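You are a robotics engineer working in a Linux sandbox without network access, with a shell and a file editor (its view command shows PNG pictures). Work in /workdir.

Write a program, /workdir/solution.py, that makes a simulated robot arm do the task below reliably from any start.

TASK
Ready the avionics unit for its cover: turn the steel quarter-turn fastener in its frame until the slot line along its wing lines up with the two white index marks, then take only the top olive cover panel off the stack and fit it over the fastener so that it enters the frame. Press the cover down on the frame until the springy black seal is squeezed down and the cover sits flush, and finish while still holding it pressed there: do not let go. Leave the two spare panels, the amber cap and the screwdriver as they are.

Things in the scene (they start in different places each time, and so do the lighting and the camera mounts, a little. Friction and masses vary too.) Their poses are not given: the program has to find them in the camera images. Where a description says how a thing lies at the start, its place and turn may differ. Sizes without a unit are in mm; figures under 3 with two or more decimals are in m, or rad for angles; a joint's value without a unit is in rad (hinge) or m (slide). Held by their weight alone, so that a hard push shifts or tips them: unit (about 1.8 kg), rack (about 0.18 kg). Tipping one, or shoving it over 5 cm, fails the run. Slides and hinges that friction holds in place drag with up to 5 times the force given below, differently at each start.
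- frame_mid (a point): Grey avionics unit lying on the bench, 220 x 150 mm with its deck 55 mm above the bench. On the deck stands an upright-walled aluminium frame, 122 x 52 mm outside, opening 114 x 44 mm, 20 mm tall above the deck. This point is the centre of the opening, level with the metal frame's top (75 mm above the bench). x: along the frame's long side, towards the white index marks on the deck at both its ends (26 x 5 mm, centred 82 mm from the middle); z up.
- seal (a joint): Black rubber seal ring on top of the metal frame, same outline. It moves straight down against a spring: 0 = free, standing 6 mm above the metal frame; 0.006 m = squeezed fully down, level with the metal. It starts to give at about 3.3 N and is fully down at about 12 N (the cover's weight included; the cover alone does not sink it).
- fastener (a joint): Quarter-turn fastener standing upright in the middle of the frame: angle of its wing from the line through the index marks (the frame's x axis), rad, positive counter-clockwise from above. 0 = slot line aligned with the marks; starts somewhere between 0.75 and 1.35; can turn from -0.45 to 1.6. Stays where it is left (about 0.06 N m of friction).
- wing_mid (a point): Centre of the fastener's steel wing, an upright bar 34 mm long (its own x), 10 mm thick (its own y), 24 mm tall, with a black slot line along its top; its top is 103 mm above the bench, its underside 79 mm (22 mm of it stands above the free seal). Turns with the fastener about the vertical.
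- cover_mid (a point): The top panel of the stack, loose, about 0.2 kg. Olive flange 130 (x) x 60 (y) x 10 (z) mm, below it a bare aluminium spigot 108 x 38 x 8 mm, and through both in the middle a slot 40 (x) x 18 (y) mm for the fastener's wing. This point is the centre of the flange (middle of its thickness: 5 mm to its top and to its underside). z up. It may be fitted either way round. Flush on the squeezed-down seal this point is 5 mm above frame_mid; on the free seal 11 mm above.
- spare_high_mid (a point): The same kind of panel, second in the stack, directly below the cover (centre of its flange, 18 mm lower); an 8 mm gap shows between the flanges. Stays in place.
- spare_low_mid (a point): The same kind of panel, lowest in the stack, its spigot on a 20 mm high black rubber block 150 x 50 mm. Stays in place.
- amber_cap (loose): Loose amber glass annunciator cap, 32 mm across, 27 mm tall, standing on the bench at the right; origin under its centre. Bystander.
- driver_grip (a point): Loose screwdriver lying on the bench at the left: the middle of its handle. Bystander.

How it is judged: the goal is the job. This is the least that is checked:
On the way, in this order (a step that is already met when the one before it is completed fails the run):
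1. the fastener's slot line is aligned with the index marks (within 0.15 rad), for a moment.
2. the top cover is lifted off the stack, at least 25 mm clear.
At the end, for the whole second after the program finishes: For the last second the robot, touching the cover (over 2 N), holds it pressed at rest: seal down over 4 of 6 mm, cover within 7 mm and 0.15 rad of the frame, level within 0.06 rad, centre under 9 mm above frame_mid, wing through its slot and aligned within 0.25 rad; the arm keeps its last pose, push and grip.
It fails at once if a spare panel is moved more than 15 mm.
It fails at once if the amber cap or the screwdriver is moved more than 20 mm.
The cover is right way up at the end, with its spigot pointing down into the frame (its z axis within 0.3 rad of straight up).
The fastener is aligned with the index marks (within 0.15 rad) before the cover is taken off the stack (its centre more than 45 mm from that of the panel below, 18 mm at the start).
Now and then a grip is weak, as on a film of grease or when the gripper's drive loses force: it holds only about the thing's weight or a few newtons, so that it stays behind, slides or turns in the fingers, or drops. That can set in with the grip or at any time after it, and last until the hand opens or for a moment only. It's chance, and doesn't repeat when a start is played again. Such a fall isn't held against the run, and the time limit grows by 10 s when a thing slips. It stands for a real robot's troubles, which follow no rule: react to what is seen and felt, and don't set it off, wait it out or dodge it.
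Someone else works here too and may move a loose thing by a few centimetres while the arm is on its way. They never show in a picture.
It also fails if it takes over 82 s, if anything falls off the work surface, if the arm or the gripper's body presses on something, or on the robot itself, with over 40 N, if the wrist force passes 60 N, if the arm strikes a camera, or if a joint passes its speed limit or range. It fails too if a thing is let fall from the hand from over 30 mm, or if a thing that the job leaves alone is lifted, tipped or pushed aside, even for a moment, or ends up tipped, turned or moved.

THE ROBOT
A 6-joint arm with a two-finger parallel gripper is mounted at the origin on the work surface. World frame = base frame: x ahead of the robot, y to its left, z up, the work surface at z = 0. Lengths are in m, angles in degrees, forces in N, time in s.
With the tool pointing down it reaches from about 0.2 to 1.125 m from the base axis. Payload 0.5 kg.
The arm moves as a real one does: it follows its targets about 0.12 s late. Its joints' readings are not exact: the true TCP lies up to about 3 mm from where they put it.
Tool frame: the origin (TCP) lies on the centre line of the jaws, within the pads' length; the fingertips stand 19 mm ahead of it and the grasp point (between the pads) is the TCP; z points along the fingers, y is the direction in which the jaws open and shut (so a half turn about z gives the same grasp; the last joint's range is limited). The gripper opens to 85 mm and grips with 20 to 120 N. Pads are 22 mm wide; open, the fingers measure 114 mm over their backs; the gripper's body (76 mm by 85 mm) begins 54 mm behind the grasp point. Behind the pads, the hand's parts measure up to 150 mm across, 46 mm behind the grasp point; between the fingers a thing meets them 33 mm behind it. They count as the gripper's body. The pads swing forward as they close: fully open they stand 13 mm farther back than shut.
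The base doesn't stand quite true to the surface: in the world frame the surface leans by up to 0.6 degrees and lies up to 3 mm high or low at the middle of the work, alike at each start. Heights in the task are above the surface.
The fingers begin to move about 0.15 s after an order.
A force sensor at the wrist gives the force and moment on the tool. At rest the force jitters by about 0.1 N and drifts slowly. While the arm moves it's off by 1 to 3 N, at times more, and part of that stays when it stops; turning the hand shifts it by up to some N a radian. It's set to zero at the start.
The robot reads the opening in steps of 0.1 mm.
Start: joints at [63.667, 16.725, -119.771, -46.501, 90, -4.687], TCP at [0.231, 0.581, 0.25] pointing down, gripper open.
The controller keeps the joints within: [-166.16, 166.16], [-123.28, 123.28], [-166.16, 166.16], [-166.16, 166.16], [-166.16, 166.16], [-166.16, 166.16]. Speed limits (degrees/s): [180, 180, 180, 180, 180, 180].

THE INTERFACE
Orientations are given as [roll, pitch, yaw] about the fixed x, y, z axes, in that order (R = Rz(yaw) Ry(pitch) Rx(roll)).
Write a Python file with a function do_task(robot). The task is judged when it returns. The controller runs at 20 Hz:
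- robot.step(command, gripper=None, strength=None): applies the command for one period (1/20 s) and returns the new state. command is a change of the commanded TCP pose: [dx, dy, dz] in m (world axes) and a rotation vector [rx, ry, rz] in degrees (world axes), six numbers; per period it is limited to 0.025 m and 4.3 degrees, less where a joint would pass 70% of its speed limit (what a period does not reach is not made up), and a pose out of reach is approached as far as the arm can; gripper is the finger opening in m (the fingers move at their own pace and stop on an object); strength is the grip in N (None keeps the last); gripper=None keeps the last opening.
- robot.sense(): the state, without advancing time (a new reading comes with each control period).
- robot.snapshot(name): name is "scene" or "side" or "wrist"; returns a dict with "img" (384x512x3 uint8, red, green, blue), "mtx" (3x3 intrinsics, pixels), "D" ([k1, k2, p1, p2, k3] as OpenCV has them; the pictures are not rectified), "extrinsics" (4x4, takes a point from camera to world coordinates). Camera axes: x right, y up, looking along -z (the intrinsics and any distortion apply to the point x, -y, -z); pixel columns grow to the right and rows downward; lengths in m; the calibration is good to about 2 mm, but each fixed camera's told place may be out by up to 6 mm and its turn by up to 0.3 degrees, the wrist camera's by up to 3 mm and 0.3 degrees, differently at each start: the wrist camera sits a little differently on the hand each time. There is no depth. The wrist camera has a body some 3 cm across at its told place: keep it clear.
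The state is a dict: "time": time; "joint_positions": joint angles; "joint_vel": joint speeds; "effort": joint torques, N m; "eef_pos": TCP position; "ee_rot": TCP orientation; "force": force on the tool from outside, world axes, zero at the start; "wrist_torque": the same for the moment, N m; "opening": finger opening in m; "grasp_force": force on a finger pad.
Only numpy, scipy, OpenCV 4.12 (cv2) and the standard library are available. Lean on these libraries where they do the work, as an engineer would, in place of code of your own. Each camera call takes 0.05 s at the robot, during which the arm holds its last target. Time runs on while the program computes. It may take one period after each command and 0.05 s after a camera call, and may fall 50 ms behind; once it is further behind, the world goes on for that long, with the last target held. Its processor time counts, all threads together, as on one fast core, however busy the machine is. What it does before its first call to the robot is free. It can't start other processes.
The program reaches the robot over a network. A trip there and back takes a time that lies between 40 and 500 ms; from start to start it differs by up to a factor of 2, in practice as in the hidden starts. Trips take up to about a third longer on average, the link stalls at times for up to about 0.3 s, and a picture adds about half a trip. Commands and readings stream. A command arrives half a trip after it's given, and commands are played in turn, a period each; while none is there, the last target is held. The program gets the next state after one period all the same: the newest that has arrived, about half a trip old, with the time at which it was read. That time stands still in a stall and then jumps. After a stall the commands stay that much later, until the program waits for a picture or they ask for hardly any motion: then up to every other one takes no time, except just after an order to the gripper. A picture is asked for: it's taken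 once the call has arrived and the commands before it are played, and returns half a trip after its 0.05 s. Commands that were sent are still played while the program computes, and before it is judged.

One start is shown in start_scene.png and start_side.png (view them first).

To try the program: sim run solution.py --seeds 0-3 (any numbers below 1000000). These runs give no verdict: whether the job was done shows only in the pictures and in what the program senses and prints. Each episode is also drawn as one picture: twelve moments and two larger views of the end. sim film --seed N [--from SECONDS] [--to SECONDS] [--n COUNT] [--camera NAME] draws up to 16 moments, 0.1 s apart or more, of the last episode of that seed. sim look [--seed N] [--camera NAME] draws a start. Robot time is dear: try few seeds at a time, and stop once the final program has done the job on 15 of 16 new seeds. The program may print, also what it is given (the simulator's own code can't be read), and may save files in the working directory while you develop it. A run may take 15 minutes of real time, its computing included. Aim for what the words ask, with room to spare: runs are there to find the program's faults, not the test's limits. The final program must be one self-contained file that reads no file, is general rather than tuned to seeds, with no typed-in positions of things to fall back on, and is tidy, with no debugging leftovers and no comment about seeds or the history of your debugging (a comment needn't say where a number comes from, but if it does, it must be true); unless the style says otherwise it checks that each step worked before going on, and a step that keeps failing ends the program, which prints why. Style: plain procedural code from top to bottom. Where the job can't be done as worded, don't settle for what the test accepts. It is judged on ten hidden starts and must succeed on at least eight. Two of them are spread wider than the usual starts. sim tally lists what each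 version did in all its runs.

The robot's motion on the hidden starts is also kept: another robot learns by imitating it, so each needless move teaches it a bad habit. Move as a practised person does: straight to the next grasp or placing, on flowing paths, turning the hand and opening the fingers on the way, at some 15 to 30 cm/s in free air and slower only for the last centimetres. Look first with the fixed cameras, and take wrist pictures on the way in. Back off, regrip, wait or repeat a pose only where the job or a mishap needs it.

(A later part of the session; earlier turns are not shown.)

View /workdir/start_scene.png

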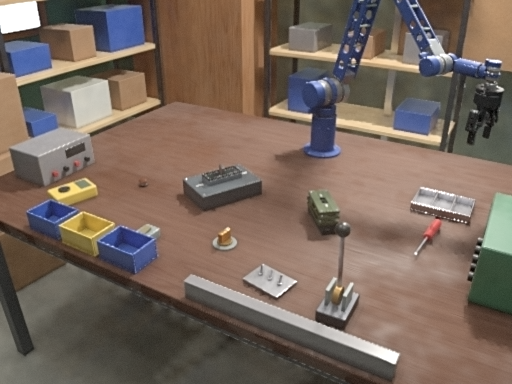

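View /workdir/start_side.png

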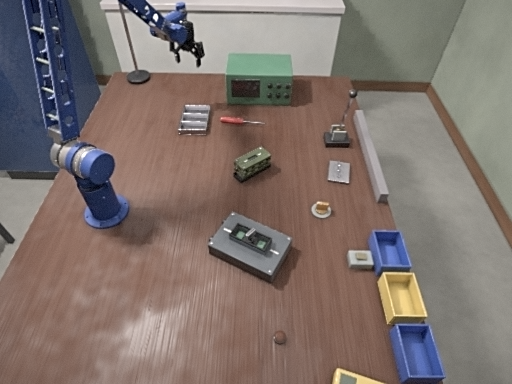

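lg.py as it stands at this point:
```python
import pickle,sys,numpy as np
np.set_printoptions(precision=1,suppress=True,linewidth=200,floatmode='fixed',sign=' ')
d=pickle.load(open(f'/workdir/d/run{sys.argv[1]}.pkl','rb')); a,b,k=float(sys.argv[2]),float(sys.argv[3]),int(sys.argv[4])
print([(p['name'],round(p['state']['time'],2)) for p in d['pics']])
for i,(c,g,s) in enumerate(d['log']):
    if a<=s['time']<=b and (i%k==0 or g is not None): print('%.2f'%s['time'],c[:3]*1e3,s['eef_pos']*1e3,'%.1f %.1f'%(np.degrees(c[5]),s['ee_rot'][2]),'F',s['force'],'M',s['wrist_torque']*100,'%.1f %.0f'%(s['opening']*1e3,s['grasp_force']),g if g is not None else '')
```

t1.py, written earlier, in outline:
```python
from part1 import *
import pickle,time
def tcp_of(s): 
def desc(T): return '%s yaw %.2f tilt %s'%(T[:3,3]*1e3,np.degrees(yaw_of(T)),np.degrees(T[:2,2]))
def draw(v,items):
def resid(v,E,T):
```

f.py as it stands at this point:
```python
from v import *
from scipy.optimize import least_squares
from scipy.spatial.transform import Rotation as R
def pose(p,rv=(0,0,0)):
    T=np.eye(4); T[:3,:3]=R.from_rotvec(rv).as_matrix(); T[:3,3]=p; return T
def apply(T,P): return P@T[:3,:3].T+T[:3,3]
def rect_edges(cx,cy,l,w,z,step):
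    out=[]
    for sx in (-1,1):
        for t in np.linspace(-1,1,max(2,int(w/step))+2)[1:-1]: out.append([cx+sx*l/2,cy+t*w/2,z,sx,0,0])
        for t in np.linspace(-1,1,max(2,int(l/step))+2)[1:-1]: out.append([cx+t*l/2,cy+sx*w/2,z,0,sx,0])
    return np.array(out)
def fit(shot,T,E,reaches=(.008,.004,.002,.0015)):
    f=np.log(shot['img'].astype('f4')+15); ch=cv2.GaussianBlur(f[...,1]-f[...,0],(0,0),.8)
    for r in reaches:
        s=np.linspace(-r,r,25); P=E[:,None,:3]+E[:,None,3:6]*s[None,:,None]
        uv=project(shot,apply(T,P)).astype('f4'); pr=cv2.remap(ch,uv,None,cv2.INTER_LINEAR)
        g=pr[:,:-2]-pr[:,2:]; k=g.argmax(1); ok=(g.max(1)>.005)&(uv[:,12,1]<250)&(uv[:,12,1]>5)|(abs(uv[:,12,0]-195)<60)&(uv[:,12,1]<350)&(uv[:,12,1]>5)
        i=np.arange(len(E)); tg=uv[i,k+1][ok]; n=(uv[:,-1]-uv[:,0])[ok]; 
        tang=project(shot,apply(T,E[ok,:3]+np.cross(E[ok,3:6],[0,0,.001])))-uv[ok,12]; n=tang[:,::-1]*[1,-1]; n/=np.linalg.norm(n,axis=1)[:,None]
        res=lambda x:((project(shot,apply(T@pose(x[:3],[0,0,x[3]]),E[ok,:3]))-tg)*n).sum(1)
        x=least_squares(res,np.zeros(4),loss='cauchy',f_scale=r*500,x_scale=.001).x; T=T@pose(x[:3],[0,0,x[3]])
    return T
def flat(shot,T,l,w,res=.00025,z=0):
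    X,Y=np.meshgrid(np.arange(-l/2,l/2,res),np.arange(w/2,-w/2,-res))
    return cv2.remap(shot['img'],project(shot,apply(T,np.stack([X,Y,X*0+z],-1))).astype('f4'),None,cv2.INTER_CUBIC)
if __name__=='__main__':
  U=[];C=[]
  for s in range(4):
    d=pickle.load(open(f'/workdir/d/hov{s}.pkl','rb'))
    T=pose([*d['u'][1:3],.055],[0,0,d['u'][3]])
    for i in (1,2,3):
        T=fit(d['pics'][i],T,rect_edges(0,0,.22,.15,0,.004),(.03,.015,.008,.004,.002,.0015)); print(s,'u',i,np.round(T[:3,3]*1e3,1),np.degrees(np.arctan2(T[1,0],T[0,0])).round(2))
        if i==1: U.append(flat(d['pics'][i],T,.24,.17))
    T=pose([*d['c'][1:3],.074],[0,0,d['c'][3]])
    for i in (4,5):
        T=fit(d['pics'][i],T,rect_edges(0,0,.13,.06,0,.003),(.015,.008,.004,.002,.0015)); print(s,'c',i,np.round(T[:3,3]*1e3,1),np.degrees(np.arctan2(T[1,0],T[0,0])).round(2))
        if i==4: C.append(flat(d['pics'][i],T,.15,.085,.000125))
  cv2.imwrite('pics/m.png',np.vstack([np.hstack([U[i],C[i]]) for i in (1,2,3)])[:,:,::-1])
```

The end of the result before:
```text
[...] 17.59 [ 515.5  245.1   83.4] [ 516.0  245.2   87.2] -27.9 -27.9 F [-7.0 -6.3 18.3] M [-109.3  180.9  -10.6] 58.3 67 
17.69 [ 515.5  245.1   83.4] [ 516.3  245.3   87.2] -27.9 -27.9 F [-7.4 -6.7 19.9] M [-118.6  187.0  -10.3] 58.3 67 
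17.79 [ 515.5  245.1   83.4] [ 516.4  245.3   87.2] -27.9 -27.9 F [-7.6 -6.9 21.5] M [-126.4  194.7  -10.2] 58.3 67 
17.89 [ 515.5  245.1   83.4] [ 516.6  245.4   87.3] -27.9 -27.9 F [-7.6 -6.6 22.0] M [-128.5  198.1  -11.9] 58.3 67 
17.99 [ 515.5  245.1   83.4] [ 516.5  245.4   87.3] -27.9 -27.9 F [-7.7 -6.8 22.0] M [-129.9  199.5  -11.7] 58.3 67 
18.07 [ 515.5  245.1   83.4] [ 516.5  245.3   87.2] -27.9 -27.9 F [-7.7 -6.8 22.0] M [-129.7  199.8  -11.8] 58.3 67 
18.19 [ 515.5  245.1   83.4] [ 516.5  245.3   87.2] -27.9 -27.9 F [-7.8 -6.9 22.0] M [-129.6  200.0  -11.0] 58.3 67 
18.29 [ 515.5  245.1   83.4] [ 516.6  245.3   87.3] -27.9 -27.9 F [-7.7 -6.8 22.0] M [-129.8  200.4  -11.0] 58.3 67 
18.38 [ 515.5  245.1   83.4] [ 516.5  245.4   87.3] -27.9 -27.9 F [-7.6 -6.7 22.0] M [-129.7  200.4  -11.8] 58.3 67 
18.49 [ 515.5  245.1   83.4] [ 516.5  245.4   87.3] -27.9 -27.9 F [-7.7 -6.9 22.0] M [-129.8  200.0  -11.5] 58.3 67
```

```bash
cd /workdir; ls pics | tail -5; cat > pv.py <<'E'
import pickle,sys,numpy as np,cv2
rows=[]
for s in sys.argv[1:]:
    d=pickle.load(open(f'/workdir/d/run{s}.pkl','rb')); ims=[p['img'][:,:,::-1].copy() for p in d['pics'][3:]]
    for im,p in zip(ims,d['pics'][3:]): cv2.putText(im,'%s %.1f'%(s,p['state']['time']),(5,20),0,.7,(0,255,255),2)
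    while len(ims)%5: ims.append(ims[0]*0)
    rows+=[np.hstack(ims[i:i+5]) for i in range(0,len(ims),5)]
cv2.imwrite('pics/m.png',np.vstack(rows))
E
python3 pv.py 0 1; python3 lg.py 1 17 30 3; python3 lg.py 1 6 9 3;  cp $(grep -o '/workdir/pics/film.*_0.png' logr) pics/f.png
```

View /workdir/pics/m.png

View /workdir/pics/f.png

```text
film_20_1.png
look_1.png
m.png
o_scene.png
o_side.png
[('side', 0.19), ('scene', 0.49), ('wrist', 0.76), ('wrist', 5.09), ('wrist', 8.51), ('wrist', 11.62), ('wrist', 16.18), ('wrist', 20.87)]
17.07 [ 583.1 -208.7  114.5] [ 583.3 -208.8  125.5] 25.6 25.6 F [-1.6 -0.1 -2.0] M [ 0.1  1.3  0.2] 58.3 65 
17.23 [ 583.1 -208.7  108.7] [ 584.5 -209.4  120.7] 25.6 25.6 F [-1.1  0.2 -2.9] M [ 0.5  1.6  0.9] 58.3 65 
17.37 [ 583.1 -208.7  102.9] [ 585.5 -209.8  115.6] 25.6 25.6 F [-1.0 -0.8 -2.9] M [ 0.1  1.6  0.6] 58.3 65 
17.52 [ 583.1 -208.7   97.0] [ 584.9 -209.6  109.1] 25.6 25.6 F [-0.9 -0.1 -2.0] M [ 0.0  2.0  0.3] 58.3 65 
17.68 [ 583.1 -208.7   91.7] [ 583.8 -209.1  102.6] 25.6 25.6 F [-1.3 -0.2 -2.1] M [ 0.0  1.7  0.9] 58.3 65 
17.82 [ 583.1 -208.7   90.2] [ 583.4 -208.9   96.9] 25.6 25.6 F [-1.0  0.0 -2.6] M [-0.4  0.8  0.2] 58.3 65 
17.98 [ 583.1 -208.7   89.0] [ 583.1 -208.7   91.6] 25.6 25.6 F [-1.3 -0.1 -2.2] M [ 0.0  2.2  0.6] 58.3 65 
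18.12 [ 583.1 -208.7   87.8] [ 583.1 -208.7   90.1] 25.6 25.6 F [-1.1 -0.3 -1.8] M [-0.0  1.1 -0.7] 58.3 65 
18.27 [ 583.1 -208.7   86.6] [ 583.2 -208.8   89.3] 25.6 25.6 F [-0.9 -0.3 -1.8] M [ 0.5  1.3 -0.9] 58.3 65 
18.42 [ 583.1 -208.7   85.4] [ 583.2 -208.8   88.5] 25.6 25.6 F [-3.1  0.2  1.9] M [ 21.5  37.4   0.3] 58.3 65 
18.57 [ 583.1 -208.7   84.2] [ 583.2 -208.8   87.4] 25.6 25.6 F [-4.1  0.7  3.4] M [ 32.5  53.7   0.9] 58.3 66 
18.73 [ 583.1 -208.7   83.1] [ 583.2 -208.8   86.2] 25.6 25.6 F [-4.4  0.7  5.3] M [ 43.7  70.4   0.7] 58.3 66 
18.87 [ 583.1 -208.7   82.1] [ 583.2 -208.8   85.1] 25.6 25.6 F [-5.2  1.4  7.1] M [ 54.5  85.5   1.3] 58.3 66 
19.02 [ 583.1 -208.7   81.3] [ 583.2 -208.8   84.2] 25.6 25.6 F [-6.1  1.7  8.3] M [  63.9  100.2    1.4] 58.3 66 
19.17 [ 583.1 -208.7   80.6] [ 583.2 -208.8   83.4] 25.6 25.6 F [-6.8  1.6  9.3] M [  71.3  111.0    2.0] 58.3 66 
19.32 [ 583.1 -208.7   79.9] [ 583.3 -208.7   82.9] 25.6 25.6 F [-8.7  2.7 13.7] M [  97.0  159.0    3.5] 58.3 67 
19.47 [ 583.1 -208.7   79.5] [ 583.4 -208.8   82.9] 25.6 25.6 F [-8.7  2.8 14.9] M [ 102.5  160.7    4.9] 58.3 67 
19.62 [ 583.1 -208.7   79.2] [ 583.7 -208.9   82.9] 25.6 25.6 F [-9.7  3.3 17.6] M [ 115.9  178.7    8.2] 58.3 67 
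19.77 [ 583.1 -208.7   79.2] [ 583.9 -209.0   82.9] 25.6 25.6 F [-10.0   3.4  19.0] M [ 122.4  187.4    8.7] 58.3 67 
19.92 [ 583.1 -208.7   79.2] [ 584.0 -209.0   82.9] 25.6 25.6 F [-10.2   3.5  19.5] M [ 125.8  190.2    8.5] 58.3 67 
20.06 [ 583.1 -208.7   79.2] [ 584.0 -209.0   82.9] 25.6 25.6 F [-10.3   3.6  19.5] M [ 125.7  191.0    8.8] 58.3 67 
20.23 [ 583.1 -208.7   79.2] [ 583.9 -209.0   82.9] 25.6 25.6 F [-10.2   3.6  19.5] M [ 125.4  191.3    9.1] 58.3 67 
20.37 [ 583.1 -208.7   79.2] [ 583.9 -209.0   82.9] 25.6 25.6 F [-10.2   3.5  19.4] M [ 125.9  191.2    9.0] 58.3 67 
20.52 [ 583.1 -208.7   79.2] [ 584.0 -209.0   83.0] 25.6 25.6 F [-10.2   3.6  19.4] M [ 125.5  191.6    9.6] 58.3 67 
[('side', 0.19), ('scene', 0.49), ('wrist', 0.76), ('wrist', 5.09), ('wrist', 8.51), ('wrist', 11.62), ('wrist', 16.18), ('wrist', 20.87)]
6.02 [ 584.0 -208.9  103.1] [ 585.2 -209.5  112.2] 78.3 78.3 F [ 0.2  1.1 -0.3] M [ 0.4  1.2 -0.8] 32.0 0 0.0
6.12 [ 584.0 -208.9  103.1] [ 584.5 -209.2  105.8] 78.3 78.3 F [ 0.3  0.9 -0.4] M [-0.1  0.7 -0.6] 32.0 0 
6.27 [ 584.0 -208.9  103.1] [ 584.2 -209.0  103.2] 78.3 78.3 F [-0.1  0.5  0.1] M [ 0.2 -0.2  0.6] 32.0 0 
6.42 [ 584.0 -208.9  103.1] [ 584.3 -209.1  103.2] 78.3 78.3 F [-0.1  0.5  0.0] M [ 0.7 -0.1  0.2] 13.7 0 
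6.57 [ 584.0 -208.9  103.1] [ 584.6 -209.1  103.5] 77.4 78.3 F [ 1.6  0.5  0.9] M [ 5.4 -3.0  1.3] 8.8 43 
6.72 [ 584.0 -208.9  103.1] [ 584.6 -209.1  103.5] 70.6 78.2 F [ 1.6  0.2  0.7] M [  4.1 -11.2   4.4] 8.8 43 
6.87 [ 584.0 -208.9  103.1] [ 584.5 -209.1  103.5] 61.3 76.2 F [ 1.5  1.1  1.2] M [  6.4   4.4  22.8] 8.8 43 
7.01 [ 584.0 -208.9  103.1] [ 584.4 -209.1  103.4] 52.1 69.5 F [-1.2  0.4  4.2] M [ 11.6  26.5  22.7] 8.8 43 
7.17 [ 584.0 -208.9  103.1] [ 584.2 -209.0  103.4] 42.8 60.0 F [-3.7  2.7  8.4] M [ 32.0  74.5  24.2] 8.8 44 
7.32 [ 584.0 -208.9  103.1] [ 584.1 -208.9  103.4] 33.6 50.8 F [-6.1  1.6 12.9] M [  61.9  115.9   24.7] 8.8 44 
7.47 [ 584.0 -208.9  103.1] [ 583.9 -208.7  103.3] 26.8 41.6 F [-6.8  3.6 18.0] M [  96.7  151.2   24.9] 8.8 45 
7.61 [ 584.0 -208.9  103.1] [ 584.0 -208.7  103.4] 25.9 33.0 F [-7.1  3.8 15.7] M [  90.5  133.4   24.4] 8.8 45 
7.76 [ 584.0 -208.9  103.1] [ 584.0 -208.6  103.3] 25.9 27.3 F [-7.6  3.7 18.0] M [ 107.3  148.3   24.1] 8.8 45 0.085
7.92 [ 584.0 -208.9  103.1] [ 584.0 -208.6  103.3] 25.9 26.1 F [-8.3  4.9 17.3] M [ 114.8  154.6   24.0] 8.8 45 
8.07 [ 584.0 -208.9  103.1] [ 583.8 -208.7  102.9] 25.9 25.9 F [-0.4  0.6 -0.8] M [-0.4 -9.3  0.7] 12.3 0 
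8.22 [ 584.0 -208.9  103.1] [ 583.5 -208.6  102.8] 25.9 25.9 F [-1.1  0.6 -0.4] M [ 2.7  2.0  0.2] 34.5 0 
8.65 [ 584.0 -208.9  103.5] [ 583.5 -208.7  102.9] 25.9 25.9 F [-1.4 -0.1  0.1] M [ 0.2  0.8  0.5] 85.0 0 0.085
8.76 [ 584.0 -208.9  108.9] [ 583.5 -208.7  102.9] 25.9 25.9 F [-1.2 -0.1  0.2] M [-0.1  0.9 -0.2] 85.0 0 
8.91 [ 583.8 -208.3  126.9] [ 583.3 -208.6  102.7] 25.9 25.9 F [-1.6 -0.4 -0.1] M [-1.0  0.9 -0.1] 85.0 0
```

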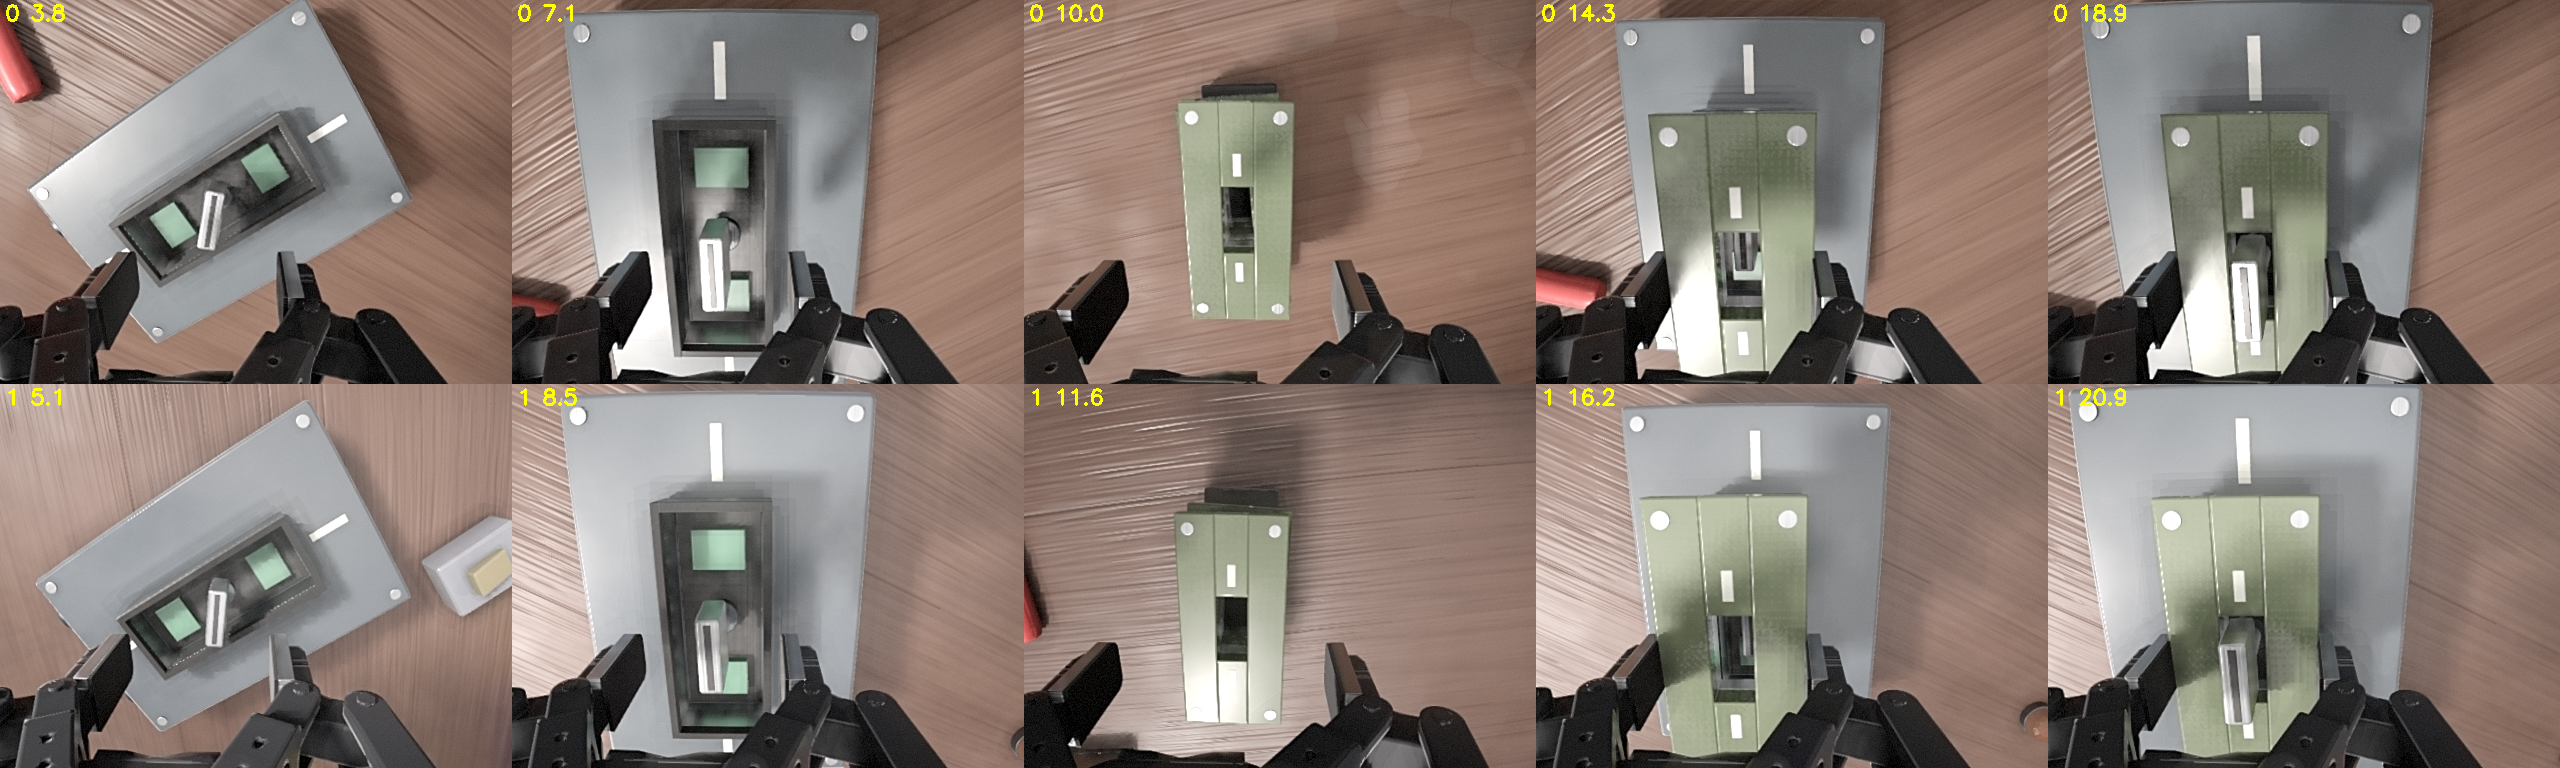

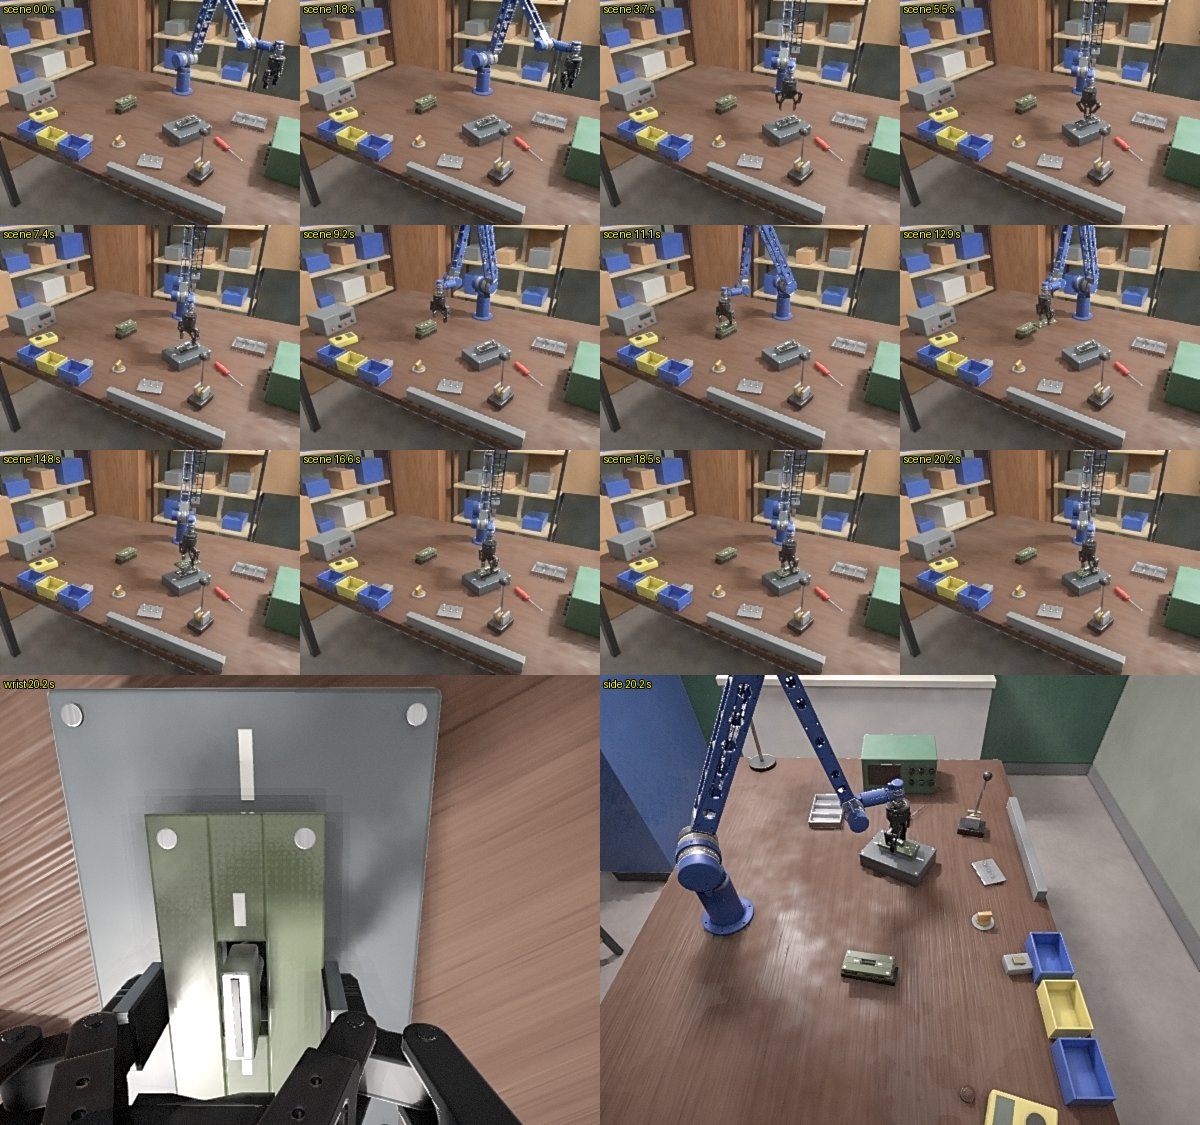

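```bash
cd /workdir; cat > t2.py <<'E'
from t1 import *
ims=[]
for s in range(12):
    d=pickle.load(open(f'/workdir/d/start{s}.pkl','rb')); v=d['wrist']; T=tcp_of(d['state'])
    im=cv2.resize(v['img'][230:384,0:400,::-1],None,fx=2,fy=2,interpolation=cv2.INTER_CUBIC)
    for sd in (-1,1):
        P=np.array([(x,sd*y,z) for x in (-.011,.011) for y in (.0426,.0496) for z in (.006,-.0315)])
        q=(project(v,apply(T,P))-(0,230)+.5)*2-.5
        for i in range(8):
            for j in range(i):
                if bin(i^j).count('1')==1: cv2.line(im,tuple(q[i].round().astype(int).tolist()),tuple(q[j].round().astype(int).tolist()),(0,255,255),1)
    ims.append(im)
cv2.imwrite('pics/m.png',np.vstack([np.hstack(ims[i:i+3]) for i in (0,3,6,9)]))
E
python3 t2.py
```

View /workdir/pics/m.png

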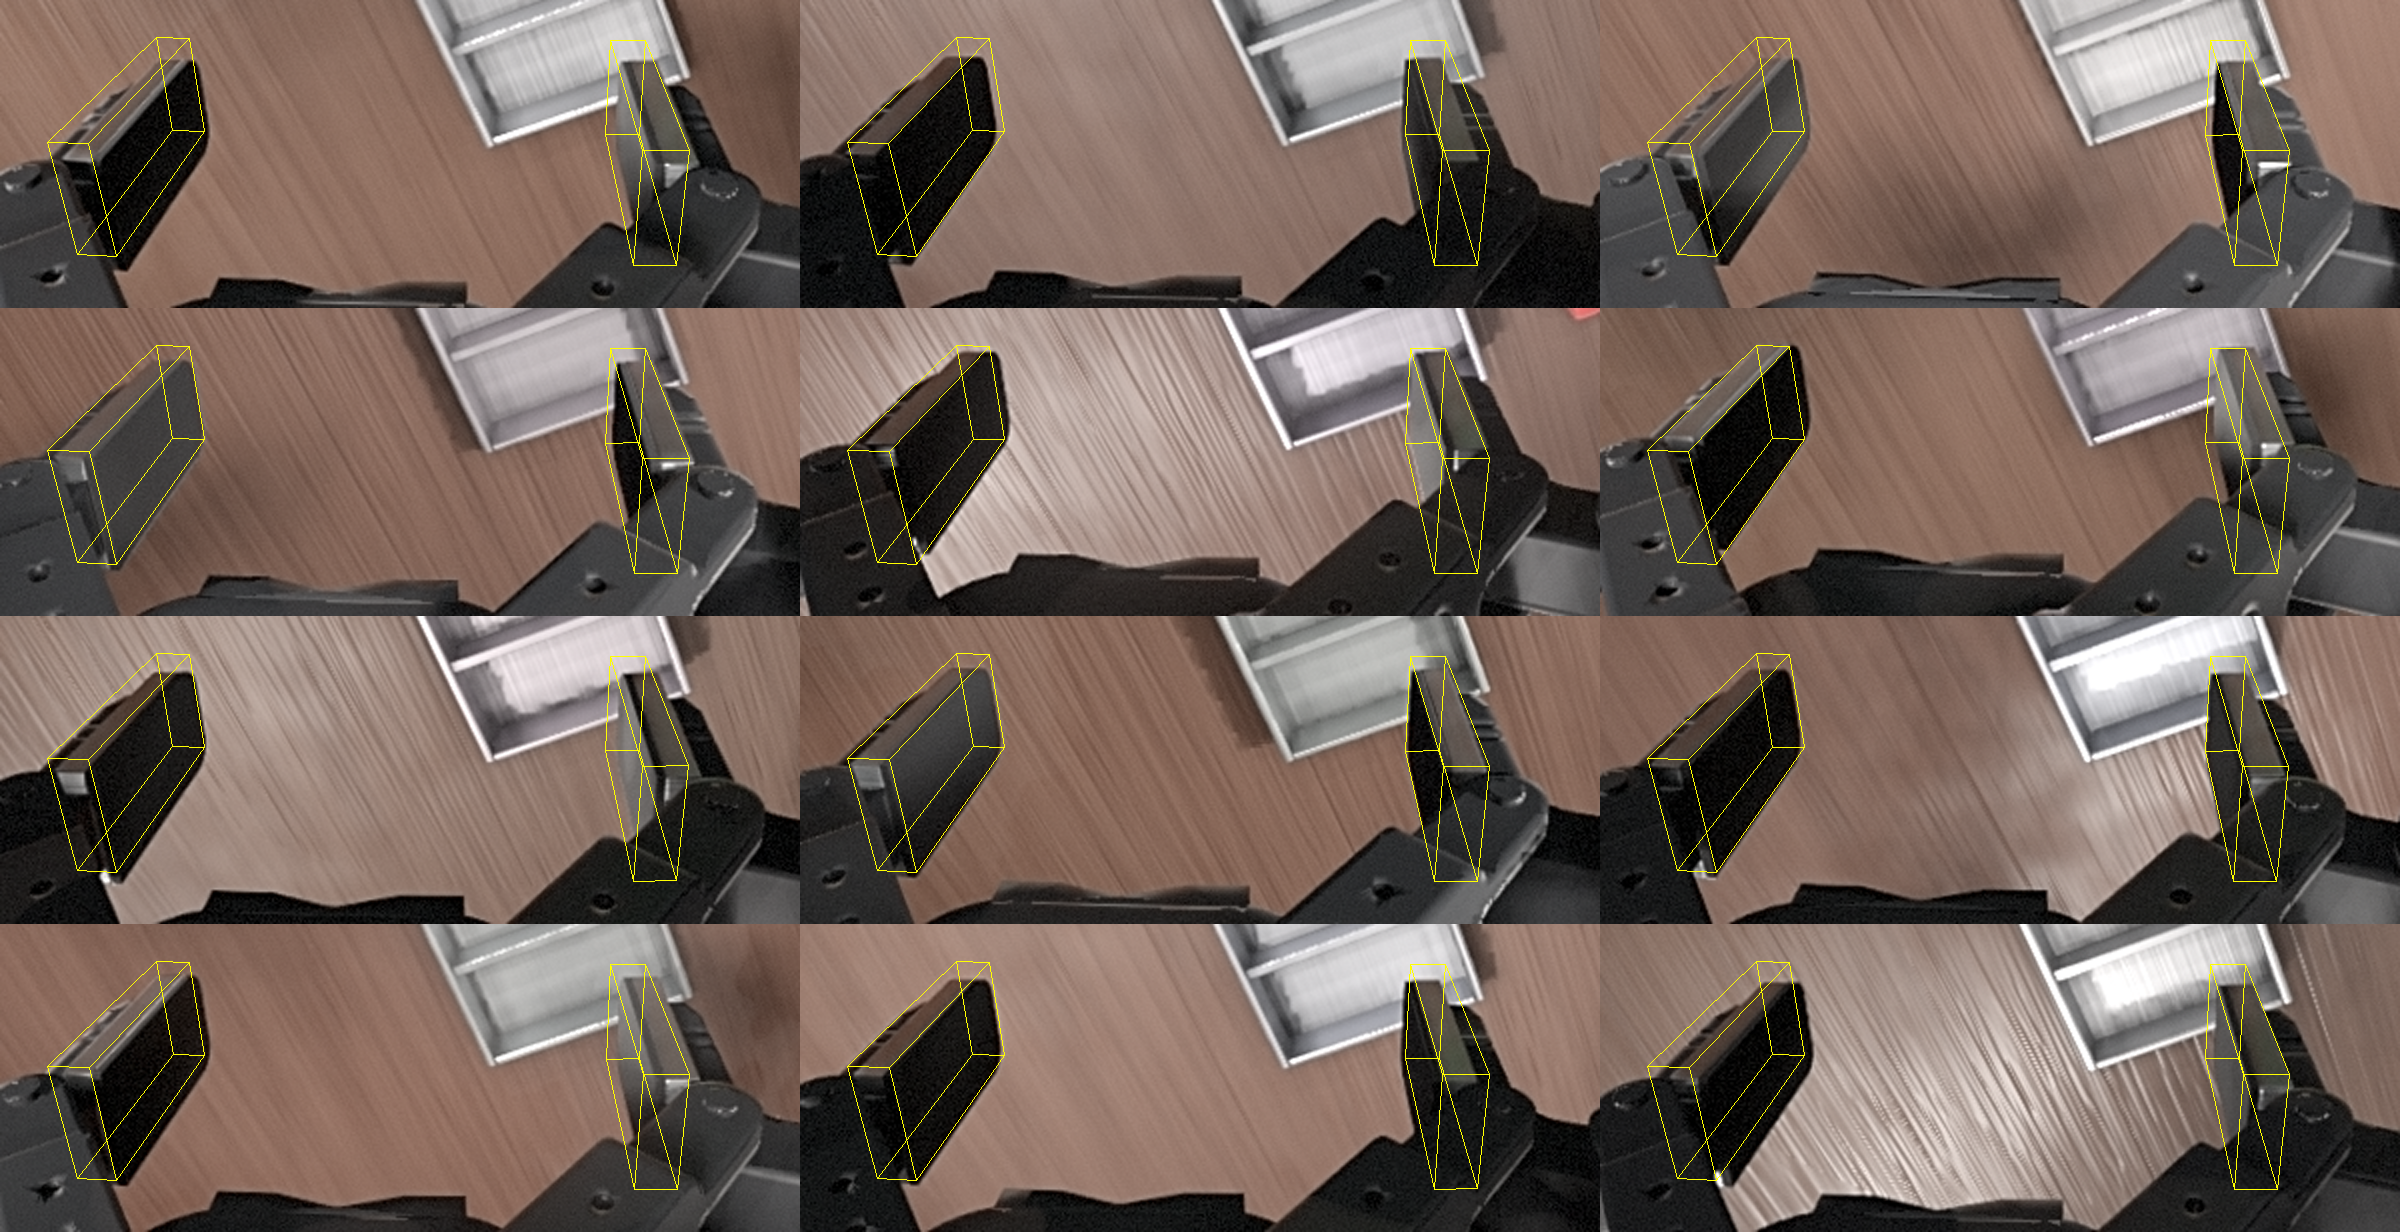

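```bash
cd /workdir; cat > t2.py <<'E'
from t1 import *
RO=pose(rotvec=(np.pi,0,0))
def outline_edges(corners):
    rows=[]
    for a,b in zip(np.array(corners[:-1]),np.array(corners[1:])):
        length=np.linalg.norm(b-a); nx,ny=(b-a)[::-1]*(1,-1)/length
        rows+=[(*p,0,nx,ny,0,DARK) for p in np.linspace(a,b,int(length/.0005))[2:-2]]
    return np.array(rows)
ims=[]
for s in (8,3,5,4):
    d=pickle.load(open(f'/workdir/d/start{s}.pkl','rb')); v=prepared(d['wrist']); T=tcp_of(d['state'])@RO@pose((0,0,-.006))
    im=sample(v['img'],project(v,grid(T,.04,.065,.0001)))[:,:,::-1].transpose(1,0,2)[::-1,::-1].copy()[200:]
    for k in range(0,1301,50): im[:,k]=im[:,k]*.6+100
    for k in range(0,601,50): im[k]=im[k]*.6+100
    ims.append(im)
cv2.imwrite('pics/m.png',np.vstack([np.hstack(ims[:2]),np.hstack(ims[2:])]))
E
python3 t2.py
```

View /workdir/pics/m.png

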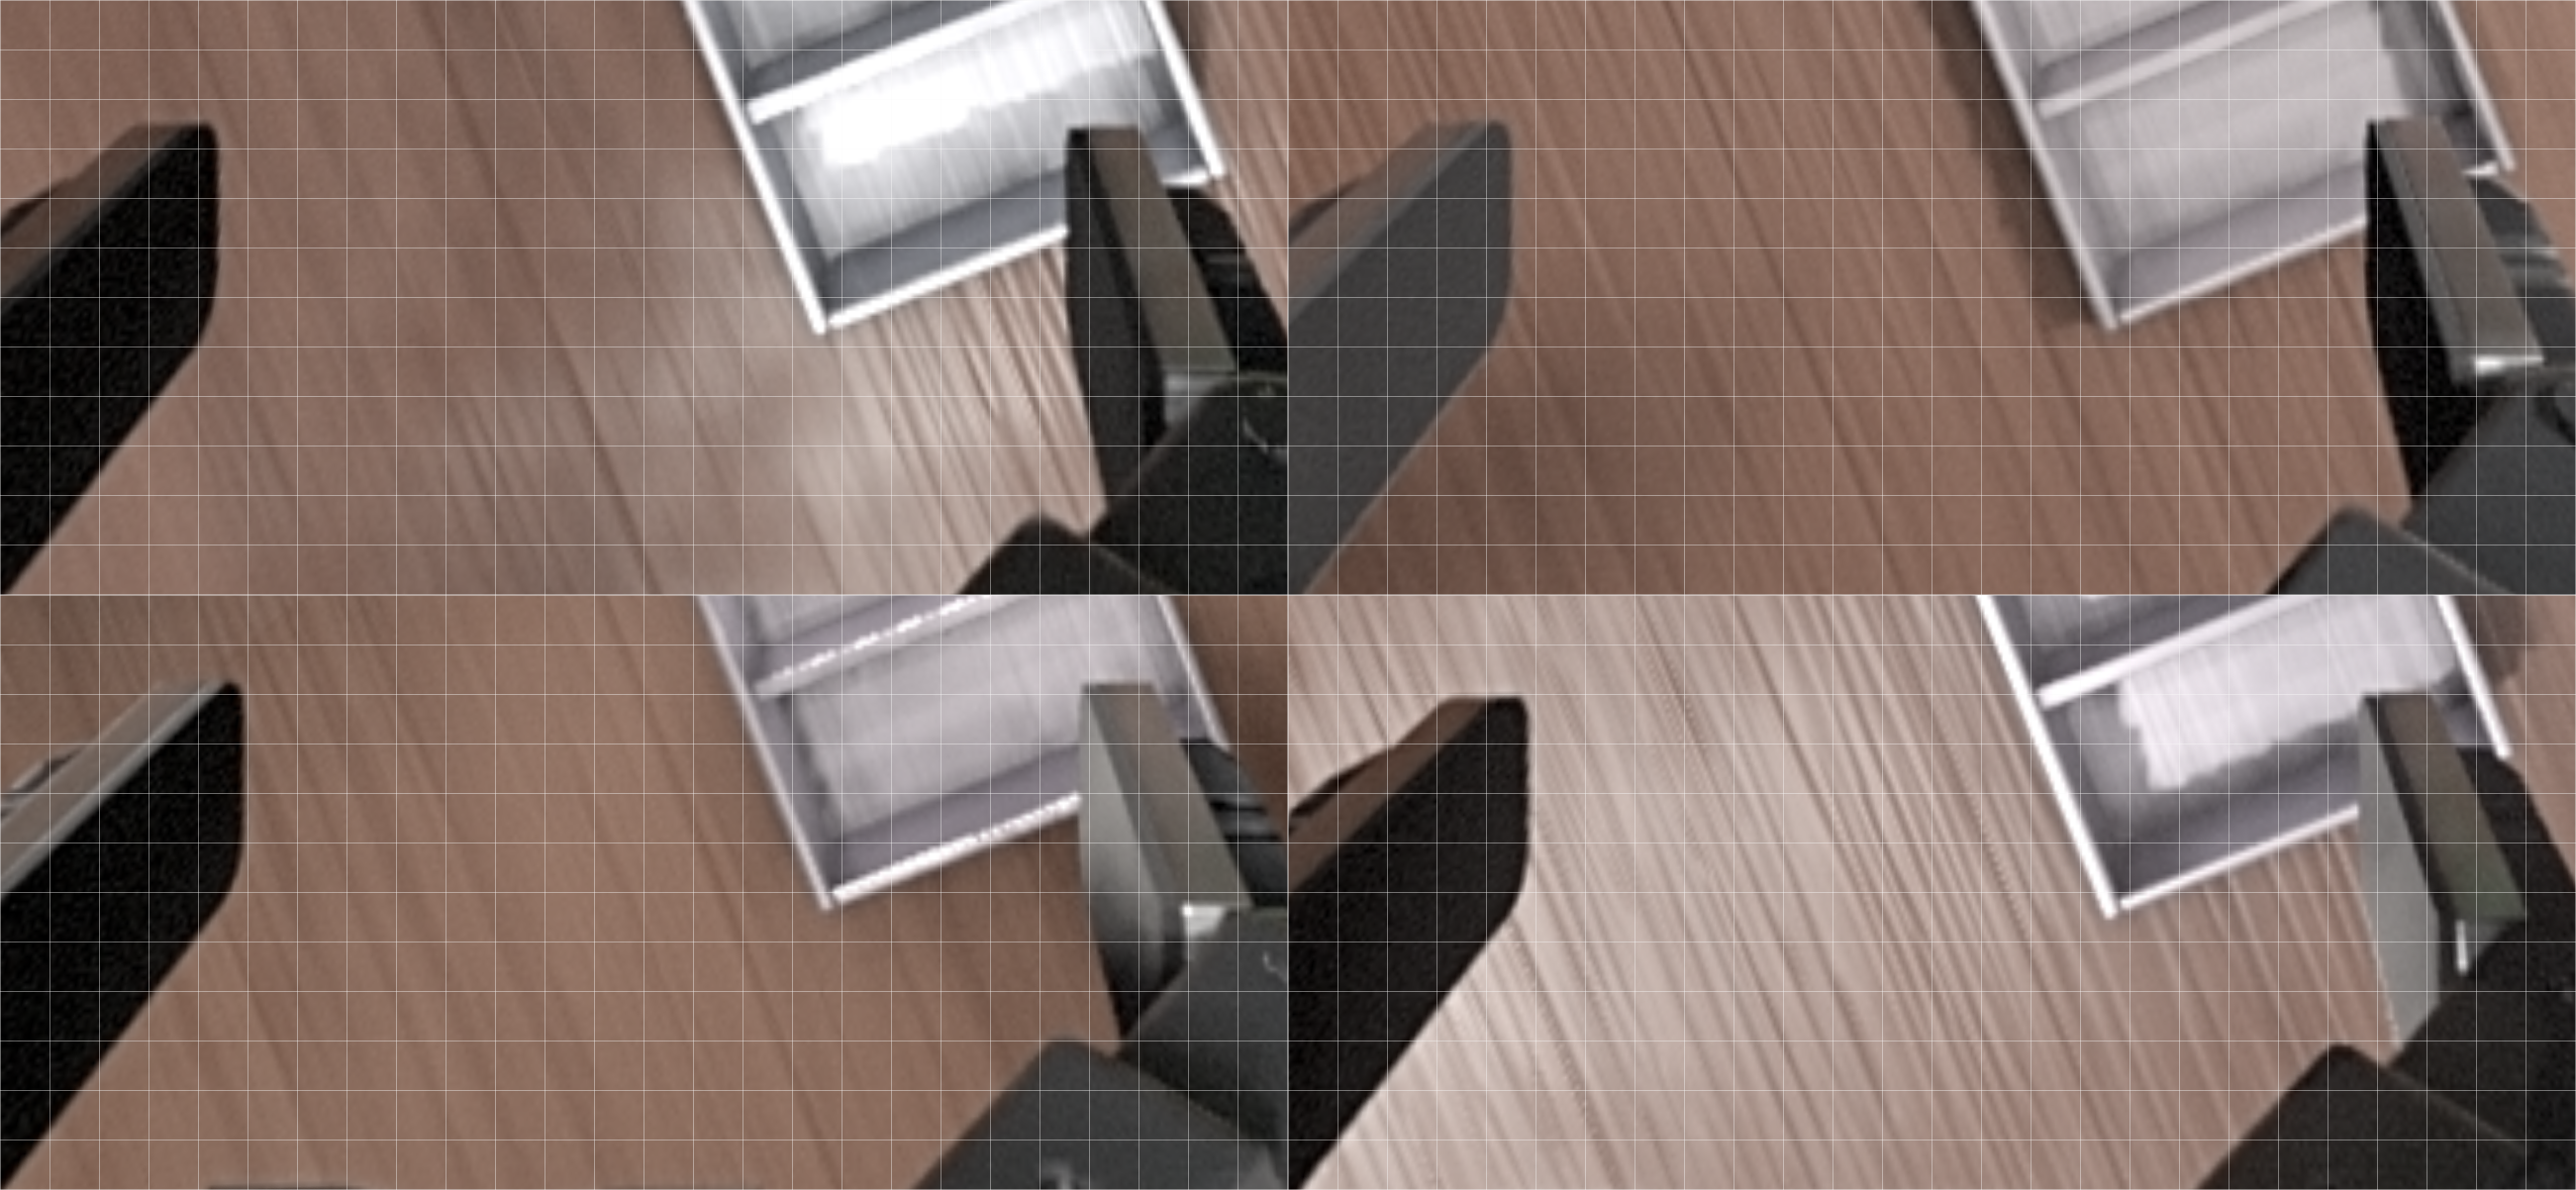

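```bash
cd /workdir; cat > t2.py <<'E'
from t1 import *
RO=pose(rotvec=(np.pi,0,0))
def outline_edges(*lines):
    rows=[]
    for a,b in np.array(lines)/1000:
        length=np.linalg.norm(b-a); nx,ny=(b-a)[::-1]*(1,-1)/length
        rows+=[(*p,0,nx,ny,0,DARK) for p in np.linspace(a,b,int(length/.0005))]
    return np.array(rows)
E=outline_edges(((9,44),(9,49)),((-9,42.8),(7,42.8)),((-25,53.8),(-14,45.2)),((9,-49),(9,-43.5)),((7,-42.8),(-10,-42.8)))
Rs=[]
for s in range(12):
    d=pickle.load(open(f'/workdir/d/start{s}.pkl','rb')); v=prepared(d['wrist']); T=tcp_of(d['state'])@RO@pose((0,0,-.006))
    t=time.time();S=search(v,E,T,.005,[0],.0005)
    q,F=refine(v,E,S,(.0015,.001),.002,1e-4)
    print(s,'%.2f'%q,(np.linalg.inv(T)@S)[:2,3]*1e3,desc(np.linalg.inv(T)@F),'%.2f'%(time.time()-t))
E
python3 t2.py
```

```text
0 0.88 [-3.  -1.5] [-2.58 -1.68  0.71] yaw 0.44 tilt [0. 0.] 0.06
1 1.00 [-2.5  1.5] [-2.    1.24  0.23] yaw 0.17 tilt [ 0. -0.] 0.05
2 0.98 [-3.  -1.5] [-3.32 -1.3  -1.05] yaw -0.11 tilt [0. 0.] 0.05
3 0.97 [-1.  -0.5] [-0.58 -0.85  1.11] yaw 0.05 tilt [ 0. -0.] 0.05
4 0.76 [ 1. -2.] [ 0.9  -1.86 -0.15] yaw 0.17 tilt [-0. -0.] 0.05
5 0.72 [ 2.5 -2.5] [ 2.75 -2.84  1.15] yaw -0.25 tilt [-0. -0.] 0.06
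6 0.99 [-2.  -1.5] [-1.16 -1.55  1.46] yaw 0.30 tilt [0. 0.] 0.05
7 1.00 [-1. -0.] [-0.72  0.05  0.45] yaw 0.37 tilt [0. 0.] 0.05
8 1.00 [-1.5  0.5] [-1.74  0.23  0.08] yaw -0.29 tilt [-0. -0.] 0.04
9 0.86 [-1. -2.] [-1.08 -1.76 -0.04] yaw 0.28 tilt [0. 0.] 0.05
10 1.00 [-2.   0.5] [-2.54  1.06 -1.46] yaw 0.29 tilt [ 0. -0.] 0.06
11 1.00 [-3. -2.] [-3.33 -1.6  -1.42] yaw 0.10 tilt [0. 0.] 0.05
```

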